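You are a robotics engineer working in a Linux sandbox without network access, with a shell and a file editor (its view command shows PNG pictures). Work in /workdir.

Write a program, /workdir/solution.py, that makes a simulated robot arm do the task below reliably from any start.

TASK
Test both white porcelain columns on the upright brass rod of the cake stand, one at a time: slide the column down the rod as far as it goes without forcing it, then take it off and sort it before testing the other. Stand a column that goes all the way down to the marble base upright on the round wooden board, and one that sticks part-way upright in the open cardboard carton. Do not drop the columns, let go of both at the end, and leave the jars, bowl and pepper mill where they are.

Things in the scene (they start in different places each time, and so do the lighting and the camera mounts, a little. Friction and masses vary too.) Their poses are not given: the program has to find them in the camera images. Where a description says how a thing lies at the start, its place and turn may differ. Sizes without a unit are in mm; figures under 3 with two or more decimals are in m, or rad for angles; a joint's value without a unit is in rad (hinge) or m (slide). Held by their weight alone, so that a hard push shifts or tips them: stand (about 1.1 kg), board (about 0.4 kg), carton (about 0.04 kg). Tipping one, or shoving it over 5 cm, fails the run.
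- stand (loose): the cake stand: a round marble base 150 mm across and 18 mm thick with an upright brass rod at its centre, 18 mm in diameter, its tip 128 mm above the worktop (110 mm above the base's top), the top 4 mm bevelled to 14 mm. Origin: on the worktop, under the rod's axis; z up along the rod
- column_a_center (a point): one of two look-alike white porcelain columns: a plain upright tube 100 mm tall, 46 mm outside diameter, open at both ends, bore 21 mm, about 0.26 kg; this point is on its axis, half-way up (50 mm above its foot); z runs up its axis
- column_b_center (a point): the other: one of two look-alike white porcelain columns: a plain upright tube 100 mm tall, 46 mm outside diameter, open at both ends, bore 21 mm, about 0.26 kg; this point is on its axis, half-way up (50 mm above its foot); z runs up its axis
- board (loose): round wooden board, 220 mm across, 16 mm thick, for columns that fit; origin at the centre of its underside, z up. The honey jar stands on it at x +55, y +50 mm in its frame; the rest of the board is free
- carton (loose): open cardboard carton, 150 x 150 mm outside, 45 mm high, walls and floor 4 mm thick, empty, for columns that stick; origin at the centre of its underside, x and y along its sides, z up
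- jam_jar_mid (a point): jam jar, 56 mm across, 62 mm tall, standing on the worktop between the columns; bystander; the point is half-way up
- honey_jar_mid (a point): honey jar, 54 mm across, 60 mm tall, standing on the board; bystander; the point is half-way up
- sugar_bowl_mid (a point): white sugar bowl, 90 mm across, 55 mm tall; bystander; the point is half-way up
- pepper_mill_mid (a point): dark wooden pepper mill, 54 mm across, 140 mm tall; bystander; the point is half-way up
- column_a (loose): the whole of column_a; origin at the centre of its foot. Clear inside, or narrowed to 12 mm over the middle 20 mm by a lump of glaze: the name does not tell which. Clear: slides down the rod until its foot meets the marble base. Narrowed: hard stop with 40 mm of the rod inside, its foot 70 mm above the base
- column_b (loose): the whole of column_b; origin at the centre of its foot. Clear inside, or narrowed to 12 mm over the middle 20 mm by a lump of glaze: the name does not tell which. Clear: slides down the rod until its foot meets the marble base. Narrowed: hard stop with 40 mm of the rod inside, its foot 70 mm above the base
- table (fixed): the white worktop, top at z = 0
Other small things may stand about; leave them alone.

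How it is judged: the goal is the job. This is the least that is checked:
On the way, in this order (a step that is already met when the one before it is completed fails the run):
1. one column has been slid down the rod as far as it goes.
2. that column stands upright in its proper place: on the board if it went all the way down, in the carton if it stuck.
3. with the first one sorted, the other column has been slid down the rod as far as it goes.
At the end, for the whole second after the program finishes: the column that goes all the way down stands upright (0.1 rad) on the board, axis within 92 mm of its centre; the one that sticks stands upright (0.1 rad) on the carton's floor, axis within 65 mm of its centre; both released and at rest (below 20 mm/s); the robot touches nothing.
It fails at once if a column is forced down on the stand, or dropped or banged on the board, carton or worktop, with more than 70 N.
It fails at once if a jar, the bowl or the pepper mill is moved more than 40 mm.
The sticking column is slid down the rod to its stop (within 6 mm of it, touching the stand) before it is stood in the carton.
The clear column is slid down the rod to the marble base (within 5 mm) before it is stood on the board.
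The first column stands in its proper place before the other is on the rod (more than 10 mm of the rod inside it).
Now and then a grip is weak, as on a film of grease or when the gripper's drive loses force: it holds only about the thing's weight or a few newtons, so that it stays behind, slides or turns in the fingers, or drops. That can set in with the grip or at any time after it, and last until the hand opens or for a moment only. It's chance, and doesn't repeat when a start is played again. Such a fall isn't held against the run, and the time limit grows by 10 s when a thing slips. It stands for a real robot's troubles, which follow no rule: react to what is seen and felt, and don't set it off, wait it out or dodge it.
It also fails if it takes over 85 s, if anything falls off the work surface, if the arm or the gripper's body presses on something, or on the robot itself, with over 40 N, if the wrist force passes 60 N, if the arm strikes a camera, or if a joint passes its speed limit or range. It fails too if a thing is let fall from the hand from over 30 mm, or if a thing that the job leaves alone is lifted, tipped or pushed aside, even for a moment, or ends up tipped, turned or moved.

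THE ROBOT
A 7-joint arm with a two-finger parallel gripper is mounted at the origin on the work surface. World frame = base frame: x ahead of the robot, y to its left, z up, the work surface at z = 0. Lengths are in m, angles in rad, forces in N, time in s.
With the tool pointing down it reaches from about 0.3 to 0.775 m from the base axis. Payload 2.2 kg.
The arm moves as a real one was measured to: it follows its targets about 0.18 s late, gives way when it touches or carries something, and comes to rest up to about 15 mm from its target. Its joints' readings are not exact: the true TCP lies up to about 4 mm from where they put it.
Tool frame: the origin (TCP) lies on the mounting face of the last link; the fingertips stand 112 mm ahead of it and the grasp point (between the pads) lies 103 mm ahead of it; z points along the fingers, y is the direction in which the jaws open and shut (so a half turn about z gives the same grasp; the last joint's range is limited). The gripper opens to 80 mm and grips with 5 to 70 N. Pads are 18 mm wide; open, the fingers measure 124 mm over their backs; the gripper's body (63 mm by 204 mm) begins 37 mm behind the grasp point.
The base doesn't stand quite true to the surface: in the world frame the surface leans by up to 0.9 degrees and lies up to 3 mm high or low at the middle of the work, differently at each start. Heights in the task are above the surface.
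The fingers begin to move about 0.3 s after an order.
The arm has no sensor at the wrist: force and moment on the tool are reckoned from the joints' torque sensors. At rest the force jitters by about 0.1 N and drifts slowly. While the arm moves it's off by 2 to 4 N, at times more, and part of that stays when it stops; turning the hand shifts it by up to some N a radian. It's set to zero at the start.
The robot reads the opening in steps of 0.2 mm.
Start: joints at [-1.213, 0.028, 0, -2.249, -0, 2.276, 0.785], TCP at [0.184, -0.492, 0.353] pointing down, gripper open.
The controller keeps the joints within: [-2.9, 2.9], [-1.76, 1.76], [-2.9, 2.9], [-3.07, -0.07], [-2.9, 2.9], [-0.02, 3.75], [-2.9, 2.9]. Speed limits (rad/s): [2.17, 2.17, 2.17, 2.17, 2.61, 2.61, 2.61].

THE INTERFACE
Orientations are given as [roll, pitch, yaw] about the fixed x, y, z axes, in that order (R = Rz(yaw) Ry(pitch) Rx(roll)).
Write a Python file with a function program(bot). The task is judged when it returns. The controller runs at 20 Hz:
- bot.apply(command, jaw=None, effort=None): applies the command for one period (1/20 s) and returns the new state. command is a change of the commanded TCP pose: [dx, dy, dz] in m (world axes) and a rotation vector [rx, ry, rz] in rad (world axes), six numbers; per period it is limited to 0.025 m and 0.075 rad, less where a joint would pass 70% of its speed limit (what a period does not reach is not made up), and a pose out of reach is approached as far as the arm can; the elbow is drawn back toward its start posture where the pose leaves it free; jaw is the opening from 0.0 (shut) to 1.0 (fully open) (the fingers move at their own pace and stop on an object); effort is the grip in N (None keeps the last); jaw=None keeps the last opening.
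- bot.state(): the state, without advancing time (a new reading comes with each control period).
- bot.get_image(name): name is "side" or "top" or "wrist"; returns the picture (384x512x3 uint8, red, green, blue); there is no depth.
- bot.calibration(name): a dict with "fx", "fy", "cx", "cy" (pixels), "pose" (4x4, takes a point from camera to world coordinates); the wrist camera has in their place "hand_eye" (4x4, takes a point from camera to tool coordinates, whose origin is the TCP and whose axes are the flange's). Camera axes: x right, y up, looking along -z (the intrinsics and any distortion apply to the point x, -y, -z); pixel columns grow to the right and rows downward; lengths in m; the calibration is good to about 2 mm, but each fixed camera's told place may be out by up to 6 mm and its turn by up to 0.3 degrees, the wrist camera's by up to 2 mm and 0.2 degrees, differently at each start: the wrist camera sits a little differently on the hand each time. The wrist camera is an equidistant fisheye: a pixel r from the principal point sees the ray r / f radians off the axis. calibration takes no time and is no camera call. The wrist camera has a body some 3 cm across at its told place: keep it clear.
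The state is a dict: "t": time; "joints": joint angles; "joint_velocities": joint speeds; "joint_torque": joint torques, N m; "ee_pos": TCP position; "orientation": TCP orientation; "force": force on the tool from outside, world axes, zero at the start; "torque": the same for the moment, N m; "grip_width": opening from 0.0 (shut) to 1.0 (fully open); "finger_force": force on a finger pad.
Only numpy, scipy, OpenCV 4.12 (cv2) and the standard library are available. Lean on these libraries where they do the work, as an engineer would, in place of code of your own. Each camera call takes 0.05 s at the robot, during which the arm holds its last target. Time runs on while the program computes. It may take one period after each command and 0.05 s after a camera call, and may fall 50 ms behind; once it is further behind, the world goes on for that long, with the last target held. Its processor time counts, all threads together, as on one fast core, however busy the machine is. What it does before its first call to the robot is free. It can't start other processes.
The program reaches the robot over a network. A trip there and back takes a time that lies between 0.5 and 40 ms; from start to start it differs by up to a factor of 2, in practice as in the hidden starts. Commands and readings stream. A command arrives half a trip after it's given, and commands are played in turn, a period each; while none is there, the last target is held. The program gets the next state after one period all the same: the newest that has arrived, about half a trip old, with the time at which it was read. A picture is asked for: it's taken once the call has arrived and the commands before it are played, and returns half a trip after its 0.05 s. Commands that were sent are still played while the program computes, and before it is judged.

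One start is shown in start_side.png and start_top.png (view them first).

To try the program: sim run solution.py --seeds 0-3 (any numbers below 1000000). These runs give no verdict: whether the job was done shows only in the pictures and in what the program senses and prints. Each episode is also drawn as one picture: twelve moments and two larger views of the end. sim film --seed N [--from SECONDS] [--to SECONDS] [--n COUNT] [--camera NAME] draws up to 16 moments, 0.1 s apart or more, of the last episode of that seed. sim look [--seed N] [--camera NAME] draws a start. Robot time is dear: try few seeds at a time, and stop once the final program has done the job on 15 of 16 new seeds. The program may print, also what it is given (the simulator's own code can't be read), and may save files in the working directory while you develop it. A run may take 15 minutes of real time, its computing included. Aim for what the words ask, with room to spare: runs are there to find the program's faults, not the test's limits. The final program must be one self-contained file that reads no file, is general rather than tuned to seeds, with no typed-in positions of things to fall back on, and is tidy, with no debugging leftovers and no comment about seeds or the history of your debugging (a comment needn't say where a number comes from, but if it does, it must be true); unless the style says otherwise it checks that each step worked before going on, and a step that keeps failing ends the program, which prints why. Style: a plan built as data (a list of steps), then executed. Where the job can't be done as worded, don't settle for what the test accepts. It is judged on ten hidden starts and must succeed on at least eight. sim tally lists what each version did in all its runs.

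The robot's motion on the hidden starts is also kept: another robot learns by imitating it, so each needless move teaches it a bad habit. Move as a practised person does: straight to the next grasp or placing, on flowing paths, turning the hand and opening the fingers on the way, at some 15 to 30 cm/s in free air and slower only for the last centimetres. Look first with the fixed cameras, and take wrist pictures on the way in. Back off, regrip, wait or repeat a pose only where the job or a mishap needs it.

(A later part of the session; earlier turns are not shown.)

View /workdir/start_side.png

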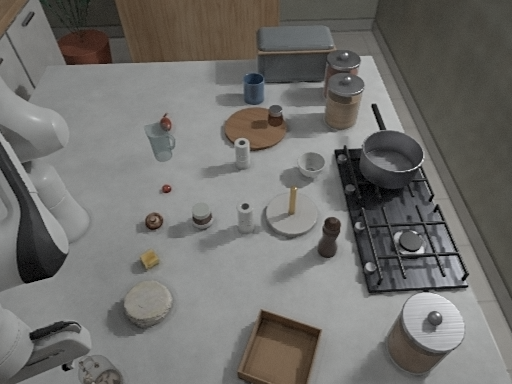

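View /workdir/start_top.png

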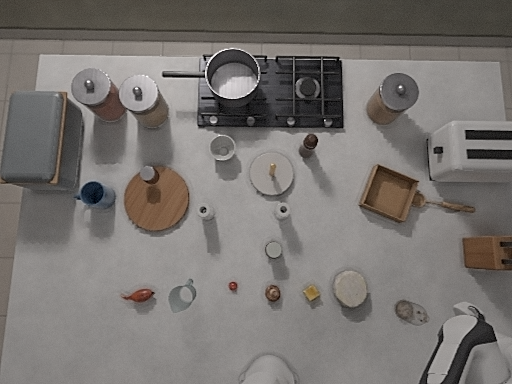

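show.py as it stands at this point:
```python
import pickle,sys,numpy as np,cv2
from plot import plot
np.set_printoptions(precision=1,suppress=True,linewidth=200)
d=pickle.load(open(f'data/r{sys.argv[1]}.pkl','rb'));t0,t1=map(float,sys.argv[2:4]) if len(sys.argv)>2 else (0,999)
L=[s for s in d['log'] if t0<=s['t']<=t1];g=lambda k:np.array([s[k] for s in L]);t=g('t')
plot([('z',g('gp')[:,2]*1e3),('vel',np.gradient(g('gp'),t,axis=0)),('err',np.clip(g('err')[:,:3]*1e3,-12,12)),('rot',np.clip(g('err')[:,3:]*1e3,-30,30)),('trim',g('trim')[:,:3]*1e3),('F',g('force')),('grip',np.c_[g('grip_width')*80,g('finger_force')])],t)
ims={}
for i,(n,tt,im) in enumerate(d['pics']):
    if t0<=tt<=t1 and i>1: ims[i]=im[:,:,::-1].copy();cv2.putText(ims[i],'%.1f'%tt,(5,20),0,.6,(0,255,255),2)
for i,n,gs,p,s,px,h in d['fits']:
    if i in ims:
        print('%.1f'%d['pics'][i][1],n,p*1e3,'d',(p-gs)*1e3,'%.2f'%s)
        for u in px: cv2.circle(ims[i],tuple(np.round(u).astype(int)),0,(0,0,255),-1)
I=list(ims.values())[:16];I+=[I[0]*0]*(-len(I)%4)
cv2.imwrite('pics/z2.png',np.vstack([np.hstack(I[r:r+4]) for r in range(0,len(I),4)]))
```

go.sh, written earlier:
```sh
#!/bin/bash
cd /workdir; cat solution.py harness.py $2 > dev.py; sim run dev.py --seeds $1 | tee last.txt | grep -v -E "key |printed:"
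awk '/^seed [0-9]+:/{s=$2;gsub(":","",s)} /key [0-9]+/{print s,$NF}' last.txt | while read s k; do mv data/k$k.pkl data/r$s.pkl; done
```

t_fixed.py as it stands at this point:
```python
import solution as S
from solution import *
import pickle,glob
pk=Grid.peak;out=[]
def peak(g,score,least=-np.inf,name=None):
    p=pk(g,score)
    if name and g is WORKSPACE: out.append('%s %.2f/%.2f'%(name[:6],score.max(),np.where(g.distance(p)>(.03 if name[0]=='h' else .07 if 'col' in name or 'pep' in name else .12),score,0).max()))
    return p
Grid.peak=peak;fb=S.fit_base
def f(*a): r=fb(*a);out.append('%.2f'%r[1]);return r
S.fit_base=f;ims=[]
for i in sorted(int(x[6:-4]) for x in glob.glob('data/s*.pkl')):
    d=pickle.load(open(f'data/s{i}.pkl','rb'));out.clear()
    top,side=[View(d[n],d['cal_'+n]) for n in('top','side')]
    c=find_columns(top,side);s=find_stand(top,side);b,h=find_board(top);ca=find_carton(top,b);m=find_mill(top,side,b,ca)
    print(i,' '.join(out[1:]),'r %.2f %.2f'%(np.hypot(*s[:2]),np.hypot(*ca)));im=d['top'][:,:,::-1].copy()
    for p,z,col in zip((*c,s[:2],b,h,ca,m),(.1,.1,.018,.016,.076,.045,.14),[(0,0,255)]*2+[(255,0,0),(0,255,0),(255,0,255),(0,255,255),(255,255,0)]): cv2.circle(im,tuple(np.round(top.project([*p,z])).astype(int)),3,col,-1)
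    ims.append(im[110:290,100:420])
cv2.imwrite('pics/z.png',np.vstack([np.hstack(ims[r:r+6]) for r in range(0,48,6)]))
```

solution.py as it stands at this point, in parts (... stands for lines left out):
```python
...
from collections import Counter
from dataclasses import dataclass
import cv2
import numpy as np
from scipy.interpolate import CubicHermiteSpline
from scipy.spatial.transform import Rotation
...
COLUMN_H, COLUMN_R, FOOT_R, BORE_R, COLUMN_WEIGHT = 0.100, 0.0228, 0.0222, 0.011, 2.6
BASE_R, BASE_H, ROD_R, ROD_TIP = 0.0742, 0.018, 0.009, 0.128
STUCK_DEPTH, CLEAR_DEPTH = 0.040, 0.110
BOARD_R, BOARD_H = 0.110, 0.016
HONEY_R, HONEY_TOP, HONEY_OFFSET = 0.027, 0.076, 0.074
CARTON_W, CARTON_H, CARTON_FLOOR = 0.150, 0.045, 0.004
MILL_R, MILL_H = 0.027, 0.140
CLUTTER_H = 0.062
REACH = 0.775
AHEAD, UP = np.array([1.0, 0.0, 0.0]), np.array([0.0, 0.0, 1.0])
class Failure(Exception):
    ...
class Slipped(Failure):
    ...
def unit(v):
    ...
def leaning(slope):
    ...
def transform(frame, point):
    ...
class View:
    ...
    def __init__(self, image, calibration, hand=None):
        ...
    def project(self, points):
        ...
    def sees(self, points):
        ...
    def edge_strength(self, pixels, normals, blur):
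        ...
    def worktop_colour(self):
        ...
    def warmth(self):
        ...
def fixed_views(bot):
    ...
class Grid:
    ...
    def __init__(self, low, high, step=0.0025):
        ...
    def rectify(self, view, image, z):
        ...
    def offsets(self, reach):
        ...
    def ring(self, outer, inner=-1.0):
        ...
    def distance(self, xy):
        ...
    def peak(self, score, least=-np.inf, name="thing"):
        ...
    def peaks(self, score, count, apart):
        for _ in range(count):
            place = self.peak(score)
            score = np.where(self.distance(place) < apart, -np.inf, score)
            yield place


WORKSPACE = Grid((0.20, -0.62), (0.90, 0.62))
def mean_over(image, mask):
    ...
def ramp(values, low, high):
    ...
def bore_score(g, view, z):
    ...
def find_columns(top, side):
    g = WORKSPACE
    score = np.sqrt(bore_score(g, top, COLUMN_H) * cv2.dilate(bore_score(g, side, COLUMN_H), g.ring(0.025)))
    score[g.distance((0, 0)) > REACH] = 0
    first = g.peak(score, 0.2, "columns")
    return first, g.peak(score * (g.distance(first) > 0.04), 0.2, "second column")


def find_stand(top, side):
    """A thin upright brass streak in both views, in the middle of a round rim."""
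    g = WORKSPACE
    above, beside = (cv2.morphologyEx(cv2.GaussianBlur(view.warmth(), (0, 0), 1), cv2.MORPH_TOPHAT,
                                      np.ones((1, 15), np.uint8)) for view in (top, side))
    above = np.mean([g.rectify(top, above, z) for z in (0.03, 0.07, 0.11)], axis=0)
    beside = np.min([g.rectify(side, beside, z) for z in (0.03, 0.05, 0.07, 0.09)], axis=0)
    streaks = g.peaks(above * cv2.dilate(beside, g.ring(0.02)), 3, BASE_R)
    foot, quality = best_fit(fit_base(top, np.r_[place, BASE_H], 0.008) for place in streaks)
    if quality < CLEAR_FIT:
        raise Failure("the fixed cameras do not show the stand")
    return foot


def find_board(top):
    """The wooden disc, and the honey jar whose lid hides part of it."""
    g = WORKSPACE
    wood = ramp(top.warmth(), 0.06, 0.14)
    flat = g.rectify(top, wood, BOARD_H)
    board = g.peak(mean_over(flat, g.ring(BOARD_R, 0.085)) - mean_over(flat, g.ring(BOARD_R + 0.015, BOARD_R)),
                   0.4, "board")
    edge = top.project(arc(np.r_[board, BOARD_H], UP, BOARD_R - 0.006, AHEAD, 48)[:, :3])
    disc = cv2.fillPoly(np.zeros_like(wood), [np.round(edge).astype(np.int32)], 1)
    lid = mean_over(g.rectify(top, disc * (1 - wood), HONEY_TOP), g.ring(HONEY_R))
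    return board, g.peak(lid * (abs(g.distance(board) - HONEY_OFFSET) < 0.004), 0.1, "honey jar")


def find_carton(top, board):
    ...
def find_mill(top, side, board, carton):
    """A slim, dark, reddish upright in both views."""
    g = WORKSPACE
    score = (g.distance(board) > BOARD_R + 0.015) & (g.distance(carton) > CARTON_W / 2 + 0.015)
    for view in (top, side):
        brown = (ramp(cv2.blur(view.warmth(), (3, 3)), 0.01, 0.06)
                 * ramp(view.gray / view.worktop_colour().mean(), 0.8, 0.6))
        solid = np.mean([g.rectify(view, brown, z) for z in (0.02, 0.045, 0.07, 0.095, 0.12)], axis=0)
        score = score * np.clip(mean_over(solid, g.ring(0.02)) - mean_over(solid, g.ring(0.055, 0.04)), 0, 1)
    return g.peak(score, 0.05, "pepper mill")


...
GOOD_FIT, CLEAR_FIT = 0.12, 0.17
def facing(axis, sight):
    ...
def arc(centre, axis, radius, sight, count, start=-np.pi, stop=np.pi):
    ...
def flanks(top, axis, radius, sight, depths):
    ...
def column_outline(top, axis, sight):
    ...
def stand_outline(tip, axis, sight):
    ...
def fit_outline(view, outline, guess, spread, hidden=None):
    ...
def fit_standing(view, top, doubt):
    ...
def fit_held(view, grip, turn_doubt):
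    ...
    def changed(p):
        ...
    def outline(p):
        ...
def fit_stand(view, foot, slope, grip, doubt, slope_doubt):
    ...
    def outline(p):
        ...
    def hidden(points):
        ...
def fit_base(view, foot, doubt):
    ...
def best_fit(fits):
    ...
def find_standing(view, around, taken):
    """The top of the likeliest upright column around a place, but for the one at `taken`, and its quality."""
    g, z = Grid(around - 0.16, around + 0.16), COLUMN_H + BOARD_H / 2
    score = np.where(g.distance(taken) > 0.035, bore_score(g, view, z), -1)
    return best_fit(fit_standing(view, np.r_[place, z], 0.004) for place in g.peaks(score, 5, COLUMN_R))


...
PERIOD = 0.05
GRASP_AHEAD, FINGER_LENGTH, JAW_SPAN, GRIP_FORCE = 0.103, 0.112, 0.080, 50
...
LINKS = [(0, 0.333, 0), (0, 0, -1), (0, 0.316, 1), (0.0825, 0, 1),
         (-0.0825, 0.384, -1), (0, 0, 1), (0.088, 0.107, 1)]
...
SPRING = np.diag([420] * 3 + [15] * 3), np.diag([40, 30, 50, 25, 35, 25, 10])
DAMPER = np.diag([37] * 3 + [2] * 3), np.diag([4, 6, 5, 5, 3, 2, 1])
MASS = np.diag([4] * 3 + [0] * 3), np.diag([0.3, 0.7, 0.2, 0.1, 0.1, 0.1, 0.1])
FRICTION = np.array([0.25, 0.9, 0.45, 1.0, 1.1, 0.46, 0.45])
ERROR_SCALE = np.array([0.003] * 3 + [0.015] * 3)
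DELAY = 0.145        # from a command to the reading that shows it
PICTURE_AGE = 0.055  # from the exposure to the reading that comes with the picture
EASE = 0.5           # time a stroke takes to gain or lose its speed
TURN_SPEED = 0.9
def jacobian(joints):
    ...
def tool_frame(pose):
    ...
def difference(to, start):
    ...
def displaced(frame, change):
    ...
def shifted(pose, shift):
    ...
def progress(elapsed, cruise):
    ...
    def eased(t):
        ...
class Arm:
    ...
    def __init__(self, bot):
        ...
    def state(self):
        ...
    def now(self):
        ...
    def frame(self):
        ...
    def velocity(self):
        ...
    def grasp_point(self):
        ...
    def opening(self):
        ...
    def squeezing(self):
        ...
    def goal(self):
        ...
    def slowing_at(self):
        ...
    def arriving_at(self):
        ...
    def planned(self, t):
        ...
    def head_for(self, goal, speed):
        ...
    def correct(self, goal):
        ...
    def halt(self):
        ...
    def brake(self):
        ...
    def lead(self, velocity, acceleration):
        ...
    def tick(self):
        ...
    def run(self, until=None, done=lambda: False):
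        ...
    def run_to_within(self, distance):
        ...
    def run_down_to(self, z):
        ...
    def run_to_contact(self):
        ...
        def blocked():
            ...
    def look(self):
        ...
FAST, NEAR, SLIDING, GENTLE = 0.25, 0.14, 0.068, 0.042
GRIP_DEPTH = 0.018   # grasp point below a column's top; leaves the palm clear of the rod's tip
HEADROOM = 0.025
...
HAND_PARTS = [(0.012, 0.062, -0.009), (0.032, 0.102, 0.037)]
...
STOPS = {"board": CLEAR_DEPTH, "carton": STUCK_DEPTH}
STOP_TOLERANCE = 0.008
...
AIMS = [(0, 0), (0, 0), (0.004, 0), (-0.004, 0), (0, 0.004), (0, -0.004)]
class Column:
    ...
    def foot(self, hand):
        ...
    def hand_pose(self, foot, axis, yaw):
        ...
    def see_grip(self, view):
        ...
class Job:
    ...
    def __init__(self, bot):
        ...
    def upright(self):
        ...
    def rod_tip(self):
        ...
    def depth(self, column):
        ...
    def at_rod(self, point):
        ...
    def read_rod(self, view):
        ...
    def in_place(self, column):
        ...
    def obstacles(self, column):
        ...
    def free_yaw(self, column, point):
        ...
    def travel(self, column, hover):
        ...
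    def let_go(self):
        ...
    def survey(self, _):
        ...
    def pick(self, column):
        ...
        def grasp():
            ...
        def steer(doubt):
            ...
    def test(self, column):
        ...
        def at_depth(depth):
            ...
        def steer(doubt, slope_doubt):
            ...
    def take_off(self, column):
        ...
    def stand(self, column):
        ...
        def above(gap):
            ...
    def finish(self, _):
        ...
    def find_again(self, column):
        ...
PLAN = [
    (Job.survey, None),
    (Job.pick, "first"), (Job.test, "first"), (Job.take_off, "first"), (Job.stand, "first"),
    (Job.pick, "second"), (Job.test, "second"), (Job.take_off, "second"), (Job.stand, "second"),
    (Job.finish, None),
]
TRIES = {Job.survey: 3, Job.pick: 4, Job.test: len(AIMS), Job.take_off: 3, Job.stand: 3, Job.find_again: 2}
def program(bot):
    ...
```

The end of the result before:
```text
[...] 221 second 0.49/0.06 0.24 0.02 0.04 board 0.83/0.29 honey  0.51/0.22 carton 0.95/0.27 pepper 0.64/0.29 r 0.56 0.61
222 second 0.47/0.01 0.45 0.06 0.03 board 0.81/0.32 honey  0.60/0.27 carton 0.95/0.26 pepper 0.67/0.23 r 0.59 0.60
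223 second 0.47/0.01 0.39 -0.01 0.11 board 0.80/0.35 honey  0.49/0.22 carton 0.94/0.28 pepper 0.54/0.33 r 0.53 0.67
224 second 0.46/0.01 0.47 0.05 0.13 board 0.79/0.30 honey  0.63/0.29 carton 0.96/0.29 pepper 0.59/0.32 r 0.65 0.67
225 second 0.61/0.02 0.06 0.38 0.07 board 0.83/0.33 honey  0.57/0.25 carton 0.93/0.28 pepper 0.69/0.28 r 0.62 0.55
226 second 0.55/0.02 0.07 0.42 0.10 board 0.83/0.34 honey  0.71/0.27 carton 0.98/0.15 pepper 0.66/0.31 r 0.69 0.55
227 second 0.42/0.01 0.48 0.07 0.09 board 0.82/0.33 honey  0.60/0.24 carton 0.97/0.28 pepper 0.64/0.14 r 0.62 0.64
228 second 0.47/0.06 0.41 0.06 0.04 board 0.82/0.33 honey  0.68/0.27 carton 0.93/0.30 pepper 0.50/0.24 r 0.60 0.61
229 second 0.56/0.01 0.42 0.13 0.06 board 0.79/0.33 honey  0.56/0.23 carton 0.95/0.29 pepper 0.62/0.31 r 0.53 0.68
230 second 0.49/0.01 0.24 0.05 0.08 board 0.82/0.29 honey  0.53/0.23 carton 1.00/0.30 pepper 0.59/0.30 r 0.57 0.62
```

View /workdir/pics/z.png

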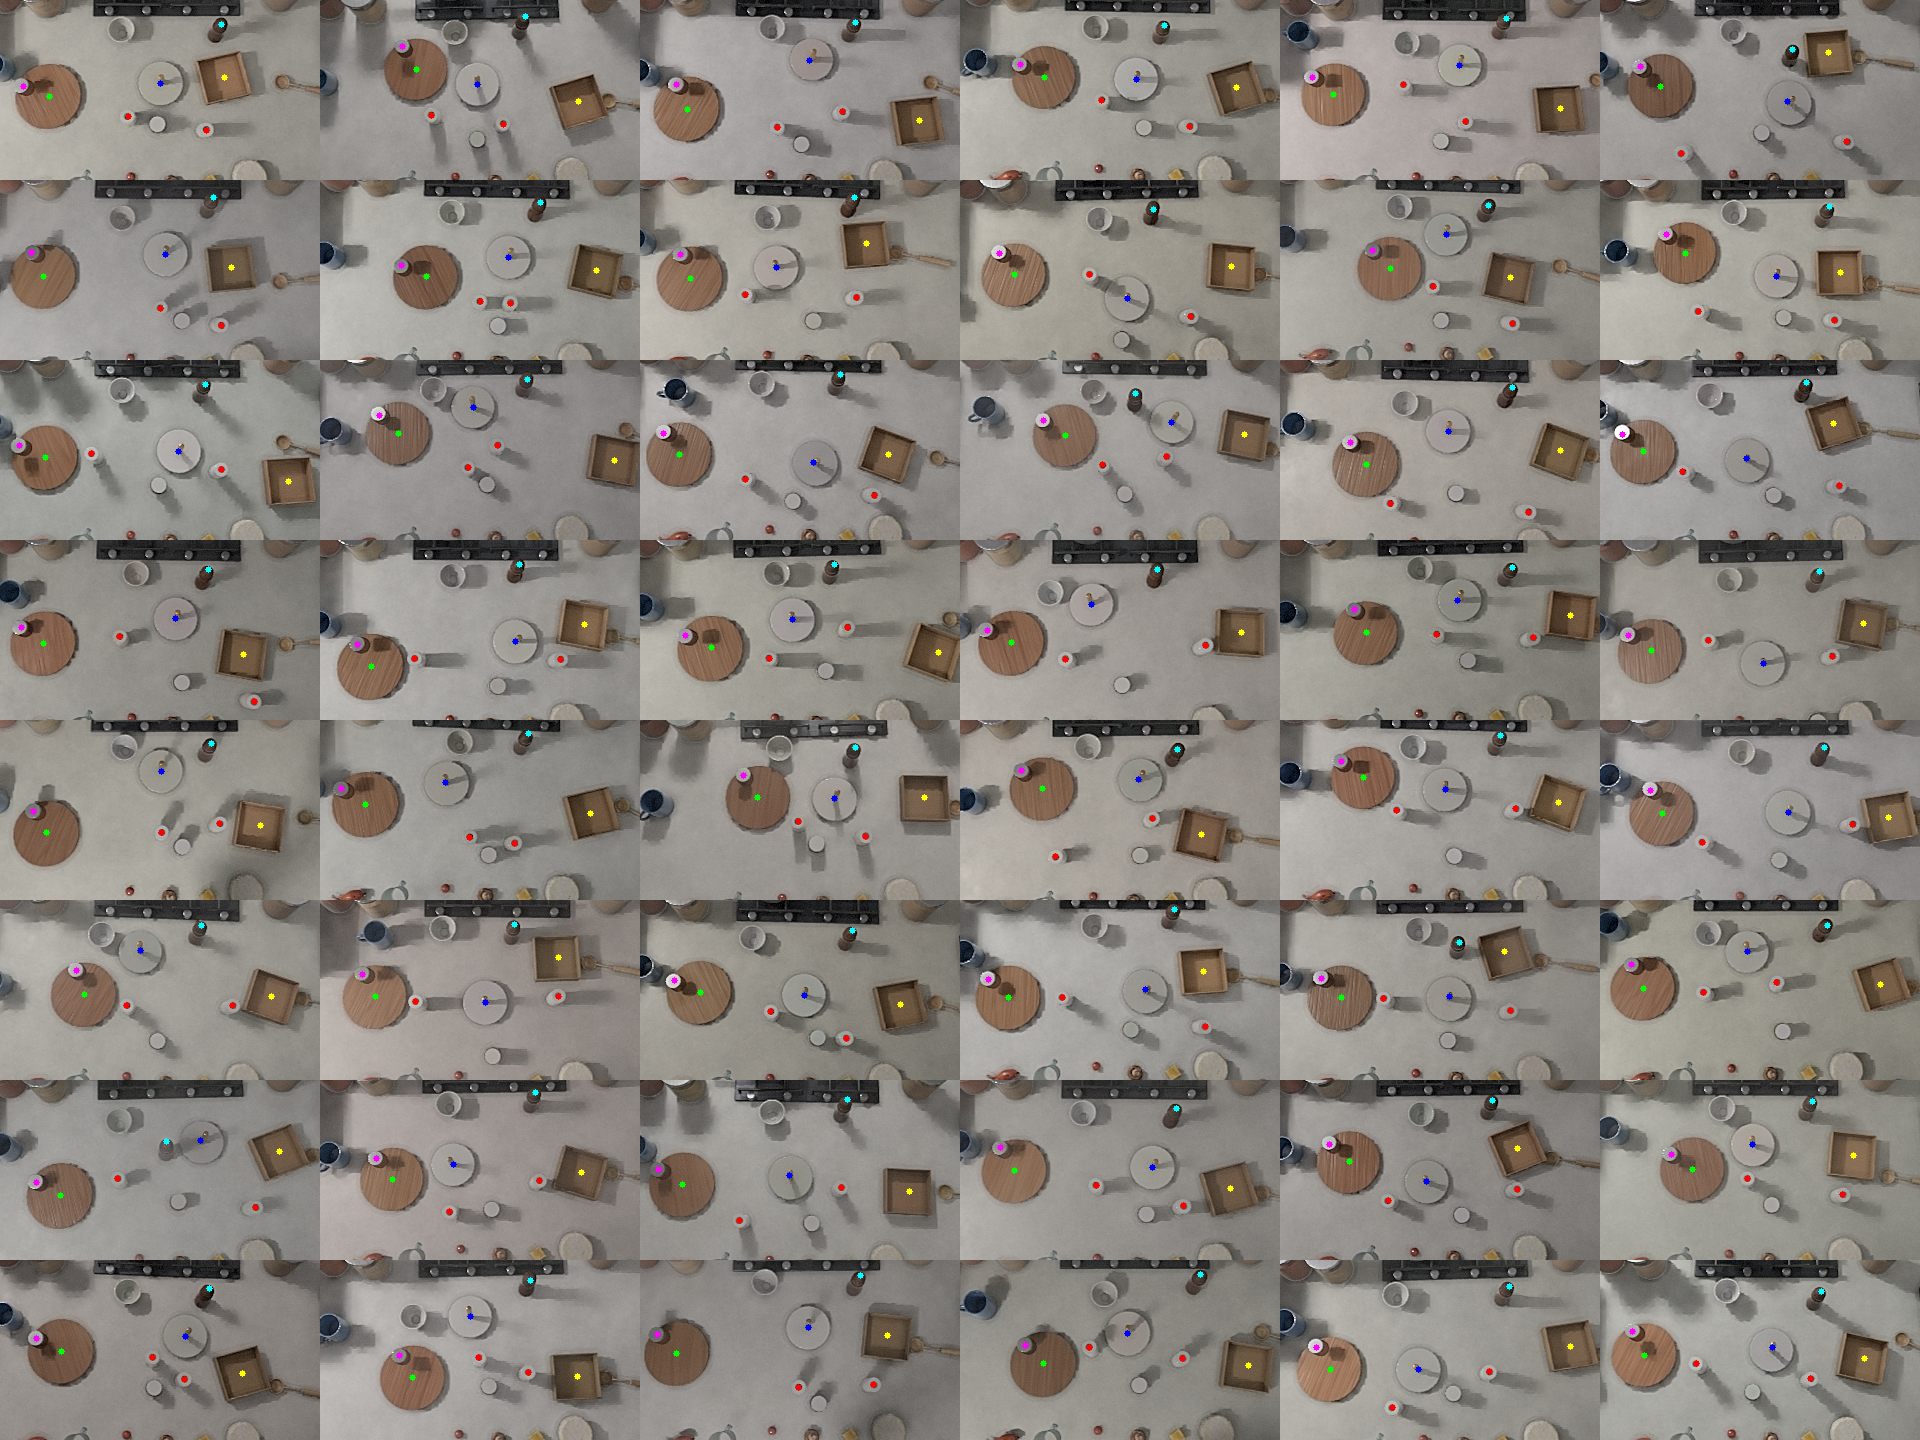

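```bash
cd /workdir; python3 - <<'E'
s=open('solution.py').read()
def rep(a,b):
    global s
    assert s.count(a)==1,(a,s.count(a)); s=s.replace(a,b)
a=s.index('def find_stand(');b=s.index('def find_board')
s=s[:a]+'''def yellow_streaks(view):
    rgb = cv2.GaussianBlur(view.rgb / view.worktop_colour(), (0, 0), 1)
    return cv2.morphologyEx(rgb[..., 1] - rgb[..., 2], cv2.MORPH_TOPHAT, np.ones((1, 15), np.uint8))


def find_stand(top, side):
    """A thin upright brass streak in both views, in the middle of a pale, colourless disc."""
    g = WORKSPACE
    above, beside = yellow_streaks(top), yellow_streaks(side)
    above = np.mean([g.rectify(top, above, z) for z in (0.03, 0.07, 0.11)], axis=0)
    beside = np.min([g.rectify(side, beside, z) for z in (0.04, 0.06, 0.08, 0.10)], axis=0)
    pale = ramp(top.warmth(), 0.14, 0.08) * ramp(top.gray / top.worktop_colour().mean(), 0.4, 0.7)
    disc = mean_over(g.rectify(top, pale, BASE_H), g.ring(BASE_R - 0.01, 0.025))
    rough = g.peak(np.sqrt(above * cv2.dilate(beside, g.ring(0.025))) * disc ** 2, 0.04, "stand")
    return fit_base(top, np.r_[rough, BASE_H], 0.005)[0]


'''+s[b:]
rep("(g.distance(carton) > CARTON_W / 2 + 0.015)\n","(g.distance(carton) > CARTON_W / 2 + 0.015)\n    score &= g.distance((0, 0)) < REACH + 0.1\n")
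open('solution.py','w').write(s)
E
OMP_NUM_THREADS=1 python3 t_fixed.py | awk '{print $1,$4,$5,$6,$13,$14}' | paste - - -
```

View /workdir/pics/z.png

```text
0 stand 0.15/0.12 0.46 pepper 0.67/0.19	1 stand 0.14/0.08 0.45 pepper 0.59/0.23	2 stand 0.14/0.12 0.23 pepper 0.66/0.25
3 stand 0.15/0.11 0.47 pepper 0.68/0.31	4 stand 0.12/0.11 0.45 pepper 0.59/0.17	5 stand 0.15/0.11 0.25 pepper 0.66/0.24
6 stand 0.13/0.12 0.06 pepper 0.64/0.20	7 stand 0.14/0.12 0.38 pepper 0.67/0.25	8 stand 0.14/0.11 0.39 pepper 0.64/0.24
9 stand 0.14/0.12 0.39 pepper 0.67/0.30	10 stand 0.15/0.12 0.42 pepper 0.46/0.18	11 stand 0.13/0.11 0.38 pepper 0.41/0.27
12 stand 0.16/0.11 0.47 pepper 0.62/0.19	13 stand 0.13/0.12 0.35 pepper 0.63/0.19	14 stand 0.16/0.08 0.23 pepper 0.61/0.20
15 stand 0.12/0.10 0.36 pepper 0.69/0.23	108 stand 0.17/0.11 0.40 pepper 0.66/0.22	200 stand 0.15/0.12 0.04 pepper 0.63/0.25
201 stand 0.15/0.09 0.45 pepper 0.68/0.13	202 stand 0.14/0.13 0.08 pepper 0.67/0.31	203 stand 0.17/0.11 0.45 pepper 0.66/0.20
204 stand 0.14/0.13 0.46 pepper 0.66/0.22	205 stand 0.15/0.10 0.42 pepper 0.66/0.21	206 stand 0.13/0.02 0.41 pepper 0.53/0.13
207 stand 0.12/0.10 0.39 pepper 0.65/0.17	208 stand 0.13/0.12 0.25 pepper 0.63/0.22	209 stand 0.13/0.11 0.01 pepper 0.51/0.22
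210 stand 0.11/0.10 0.04 pepper 0.68/0.21	211 stand 0.13/0.12 0.01 pepper 0.54/0.26	212 stand 0.10/0.09 0.43 pepper 0.68/0.22
213 stand 0.12/0.08 0.36 pepper 0.52/0.21	214 stand 0.14/0.13 0.07 pepper 0.55/0.27	215 stand 0.13/0.11 0.03 pepper 0.60/0.20
216 stand 0.11/0.11 0.06 pepper 0.55/0.28	217 stand 0.16/0.11 0.23 pepper 0.62/0.20	218 stand 0.16/0.13 0.44 pepper 0.68/0.26
219 stand 0.10/0.07 0.26 pepper 0.36/0.25	220 stand 0.12/0.06 0.42 pepper 0.58/0.16	221 stand 0.11/0.10 0.23 pepper 0.64/0.22
222 stand 0.13/0.11 0.45 pepper 0.67/0.20	223 stand 0.13/0.11 0.38 pepper 0.54/0.28	224 stand 0.15/0.12 0.47 pepper 0.59/0.18
225 stand 0.13/0.12 0.38 pepper 0.69/0.21	226 stand 0.14/0.12 0.05 pepper 0.66/0.26	227 stand 0.12/0.08 0.48 pepper 0.64/0.14
228 stand 0.13/0.11 0.41 pepper 0.50/0.18	229 stand 0.16/0.09 0.42 pepper 0.62/0.31	230 stand 0.14/0.09 0.24 pepper 0.59/0.14
```

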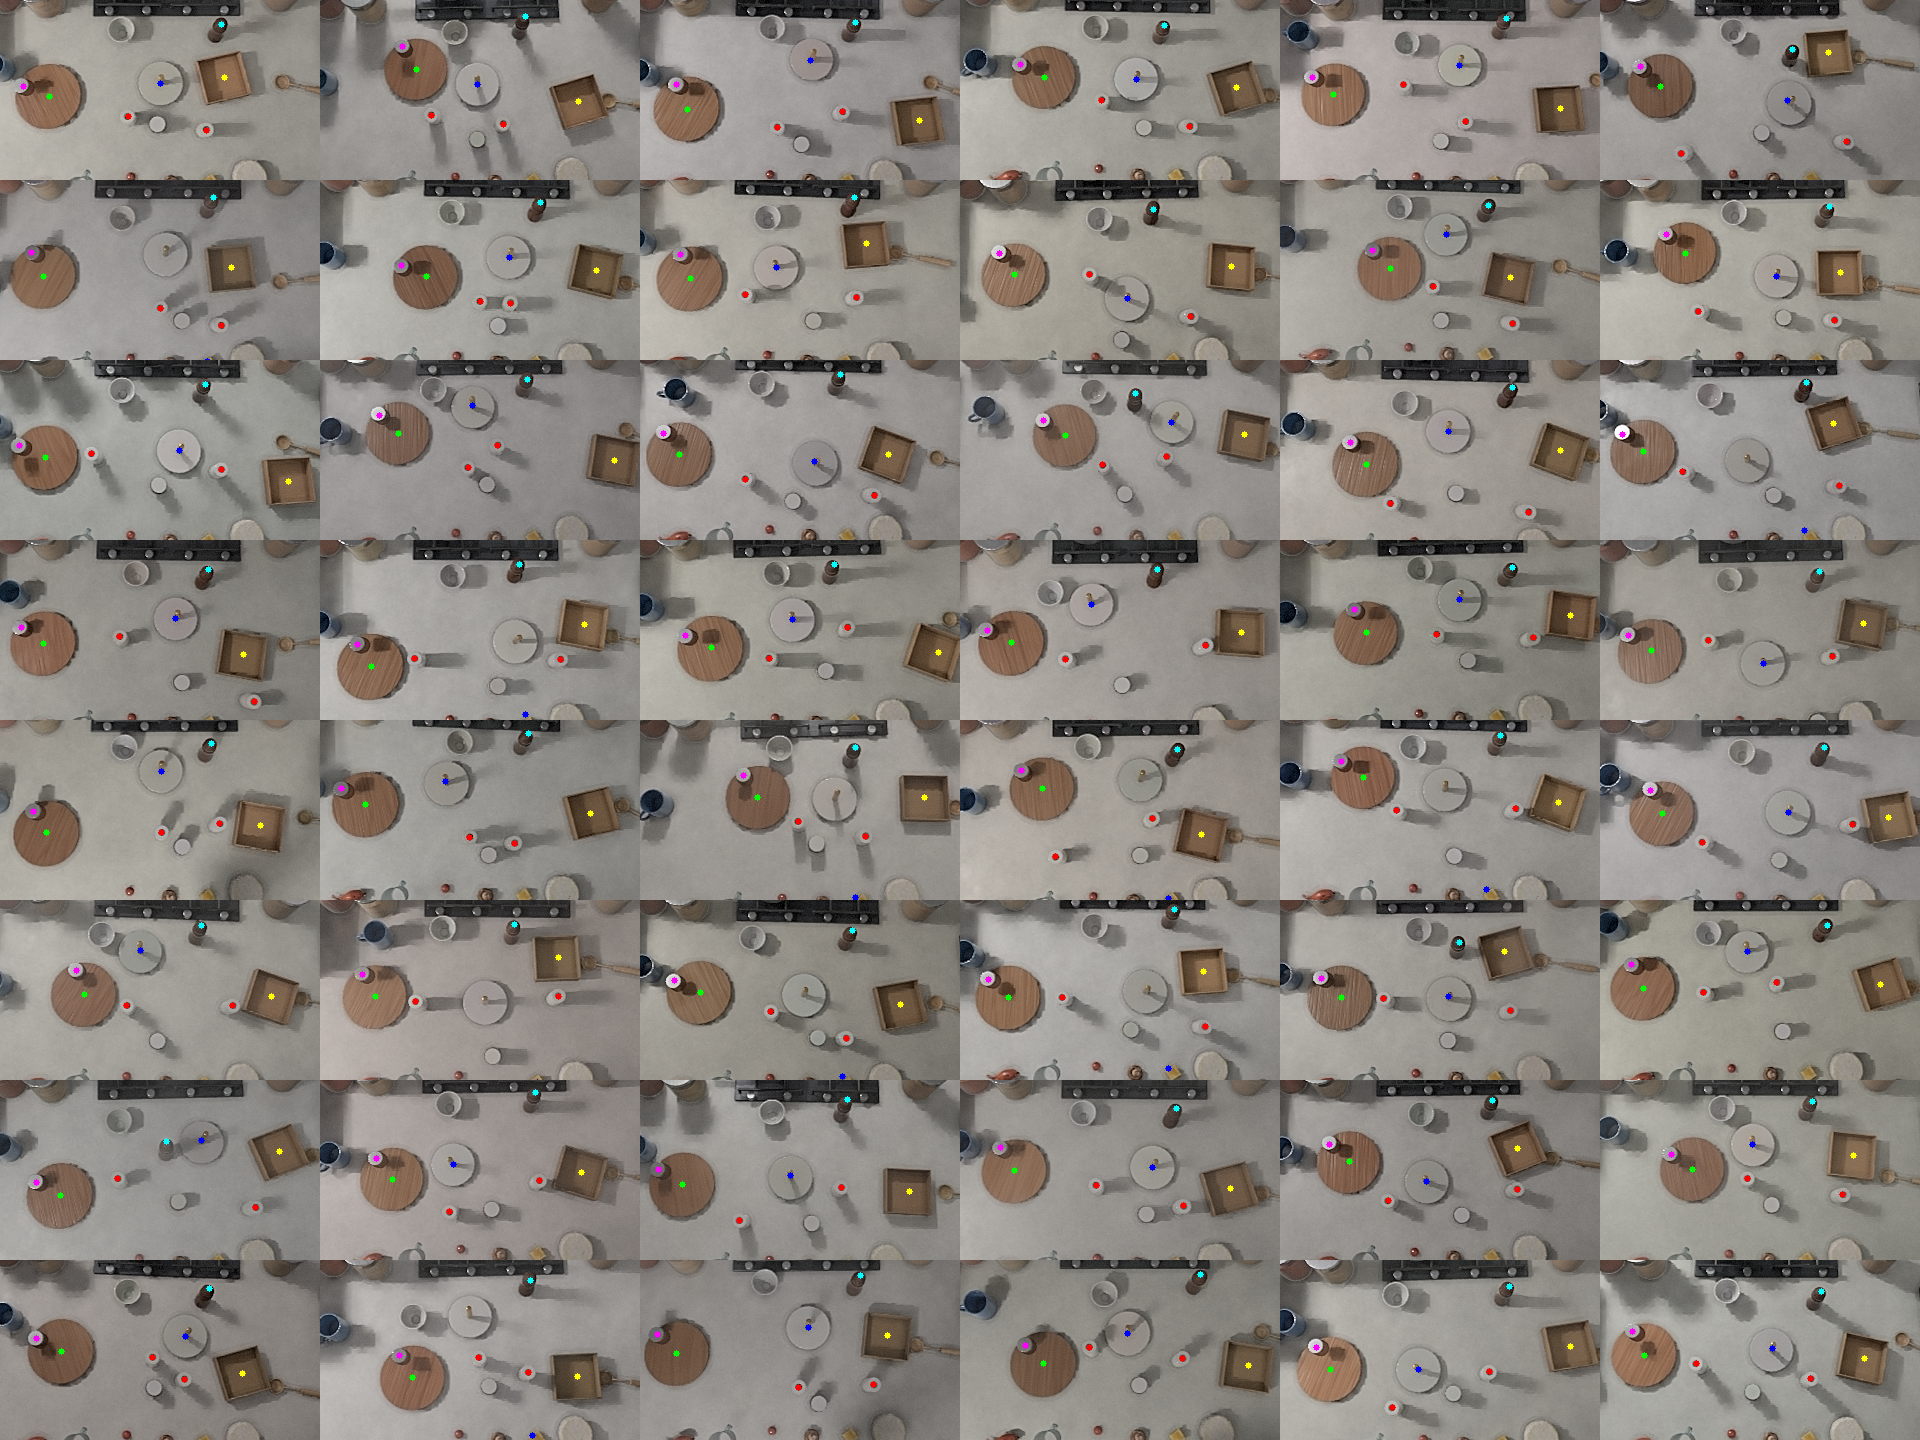

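```bash
cd /workdir; python3 - <<'E'
s=open('solution.py').read()
def rep(a,b):
    global s
    assert s.count(a)==1,(a,s.count(a)); s=s.replace(a,b)
rep("np.ones((1, 15), np.uint8)","np.ones((1, 11), np.uint8)")
rep("(0.04, 0.06, 0.08, 0.10)","(0.028, 0.05, 0.07, 0.09, 0.115)")
rep('''    rough = g.peak(np.sqrt(above * cv2.dilate(beside, g.ring(0.025))) * disc ** 2, 0.04, "stand")
    return fit_base(top, np.r_[rough, BASE_H], 0.005)[0]
''','''    score = np.sqrt(above * cv2.dilate(beside, g.ring(0.025))) * disc ** 2
    candidates = []
    for place, streak in g.peaks(score, 3, BASE_R):
        foot, rim = fit_base(top, np.r_[place, BASE_H], 0.006)
        candidates.append((foot, streak * rim))
    foot, quality = best_fit(candidates)
    if quality < 0.005:
        raise Failure("the fixed cameras do not show the stand")
    return foot
''')
rep('''            score = np.where(self.distance(place) < apart, -np.inf, score)
            yield place
''','''            yield place, score.max()
            score = np.where(self.distance(place) < apart, -np.inf, score)
''')
rep("for place in g.peaks(score, 5","for place, _ in g.peaks(score, 5")
open('solution.py','w').write(s)
s=open('t_fixed.py').read()
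s=s.replace("S.fit_base=f;","S.best_fit=lambda c:(out.append(' '.join('%.3f'%x[1] for x in c)),max(c,key=lambda x:x[1]))[1];")
open('t_fixed.py','w').write(s)
E
OMP_NUM_THREADS=1 python3 t_fixed.py | awk '{print $1,$4,$5,$6}' | paste - - - -; ./go.sh 108,219; python3 show.py 219 | cut -c1-20,60-
```

View /workdir/pics/z2.png

```text
0 0.061 0.001 0.000	1 0.052 -0.000 0.000	2 0.028 0.002 0.000	3 0.062 0.002 0.001
4 0.047 -0.000 0.001	5 0.031 0.001 0.001	6 0.046 0.002 0.000	7 0.047 0.001 0.001
8 0.046 0.000 0.000	9 0.047 0.002 0.000	10 0.054 0.003 0.000	11 0.043 0.003 0.001
12 0.067 0.001 0.001	13 0.047 0.000 0.001	14 0.031 0.001 0.000	15 0.037 0.001 0.001
108 0.059 0.001 0.001	200 0.022 0.002 0.000	201 0.058 0.002 0.000	202 0.049 0.003 0.001
203 0.067 0.001 0.001	204 0.056 0.001 0.001	205 0.054 -0.000 0.001	206 0.046 0.001 0.000
207 0.042 0.000 0.000	208 0.028 0.000 0.000	209 0.042 0.002 0.001	210 0.019 0.001 0.000
211 0.043 0.002 0.001	212 0.039 0.001 0.000	213 0.037 0.000 0.001	214 0.054 0.004 0.000
215 0.047 0.005 0.000	216 0.026 0.001 0.001	217 0.031 0.001 -0.000	218 0.060 0.003 0.001
219 0.022 0.001 0.000	220 0.045 0.002 0.000	221 0.022 0.001 0.000	222 0.051 0.001 0.001
223 0.044 -0.000 0.000	224 0.062 0.001 0.001	225 0.044 0.002 0.000	226 0.046 0.001 0.001
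227 0.048 0.000 0.000	228 0.047 0.000 0.001	229 0.057 0.001 0.001	230 0.030 0.000 0.000
seed 108: ran (27.53 s, 0.22 s of it while the program computed)
  peaks (forces smoothed over 0.04 s; joint_speed as a share of its limit): {'wrist_N': 9.05, 'joint_speed': 0.37}
    9.4 the column took 108 mm of the rod: it goes to the board
    20.9 the column took 40 mm of the rod: it goes to the carton
    26.0 both columns are tested and sorted
seed 219: ran (29.76 s, 0.21 s of it while the program computed)
  peaks (forces smoothed over 0.04 s; joint_speed as a share of its limit): {'wrist_N': 8.71, 'joint_speed': 0.35}
    8.1 the column took 40 mm of the rod: it goes to the carton
    22.1 the column took 108 mm of the rod: it goes to the board
    28.3 both columns are tested and sorted
seed 108 drawn, picture: /workdir/pics/film_85_108.png
seed 219 drawn, picture: /workdir/pics/film_85_219.png
2 run
2.1 fit_standing [-0
2.5 fit_standing [-0
5.4 fit_held [-1.9 -0.4  2.8] 0.26
5.4 fit_stand [ 664. -11.4  -3.    1.1  -7.2] 0.19
5.9 fit_held [-0.2 -0.4 -1.1] 0.22
5.9 fit_stand [ 661.-1.4 -2.5 -0.2  1.1] 0.20
8.1 fit_held [-14.1    0.2   0.1  -2.3] 0.25
10.0 fit_held [ 8.8  0.5  1.3] 0.26
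12.5 fit_standing [ 
15.0 fit_standing [ 
15.4 fit_standing [ 
18.5 fit_held [-5.7 -0.7 -1.4] 0.28
18.5 fit_stand [ 661 -1.2 -1.4  5.4  6.9] 0.37
18.9 fit_held [-3.7 -0.2 -0.3] 0.28
18.9 fit_stand [ 660  0.9 -0.2  0.2  1.5] 0.22
22.1 fit_held [-8.8  0.4  0.9] 0.19
25.5 fit_held [ 3.5 -0.4  0.2] 0.24
27.9 fit_standing [
```

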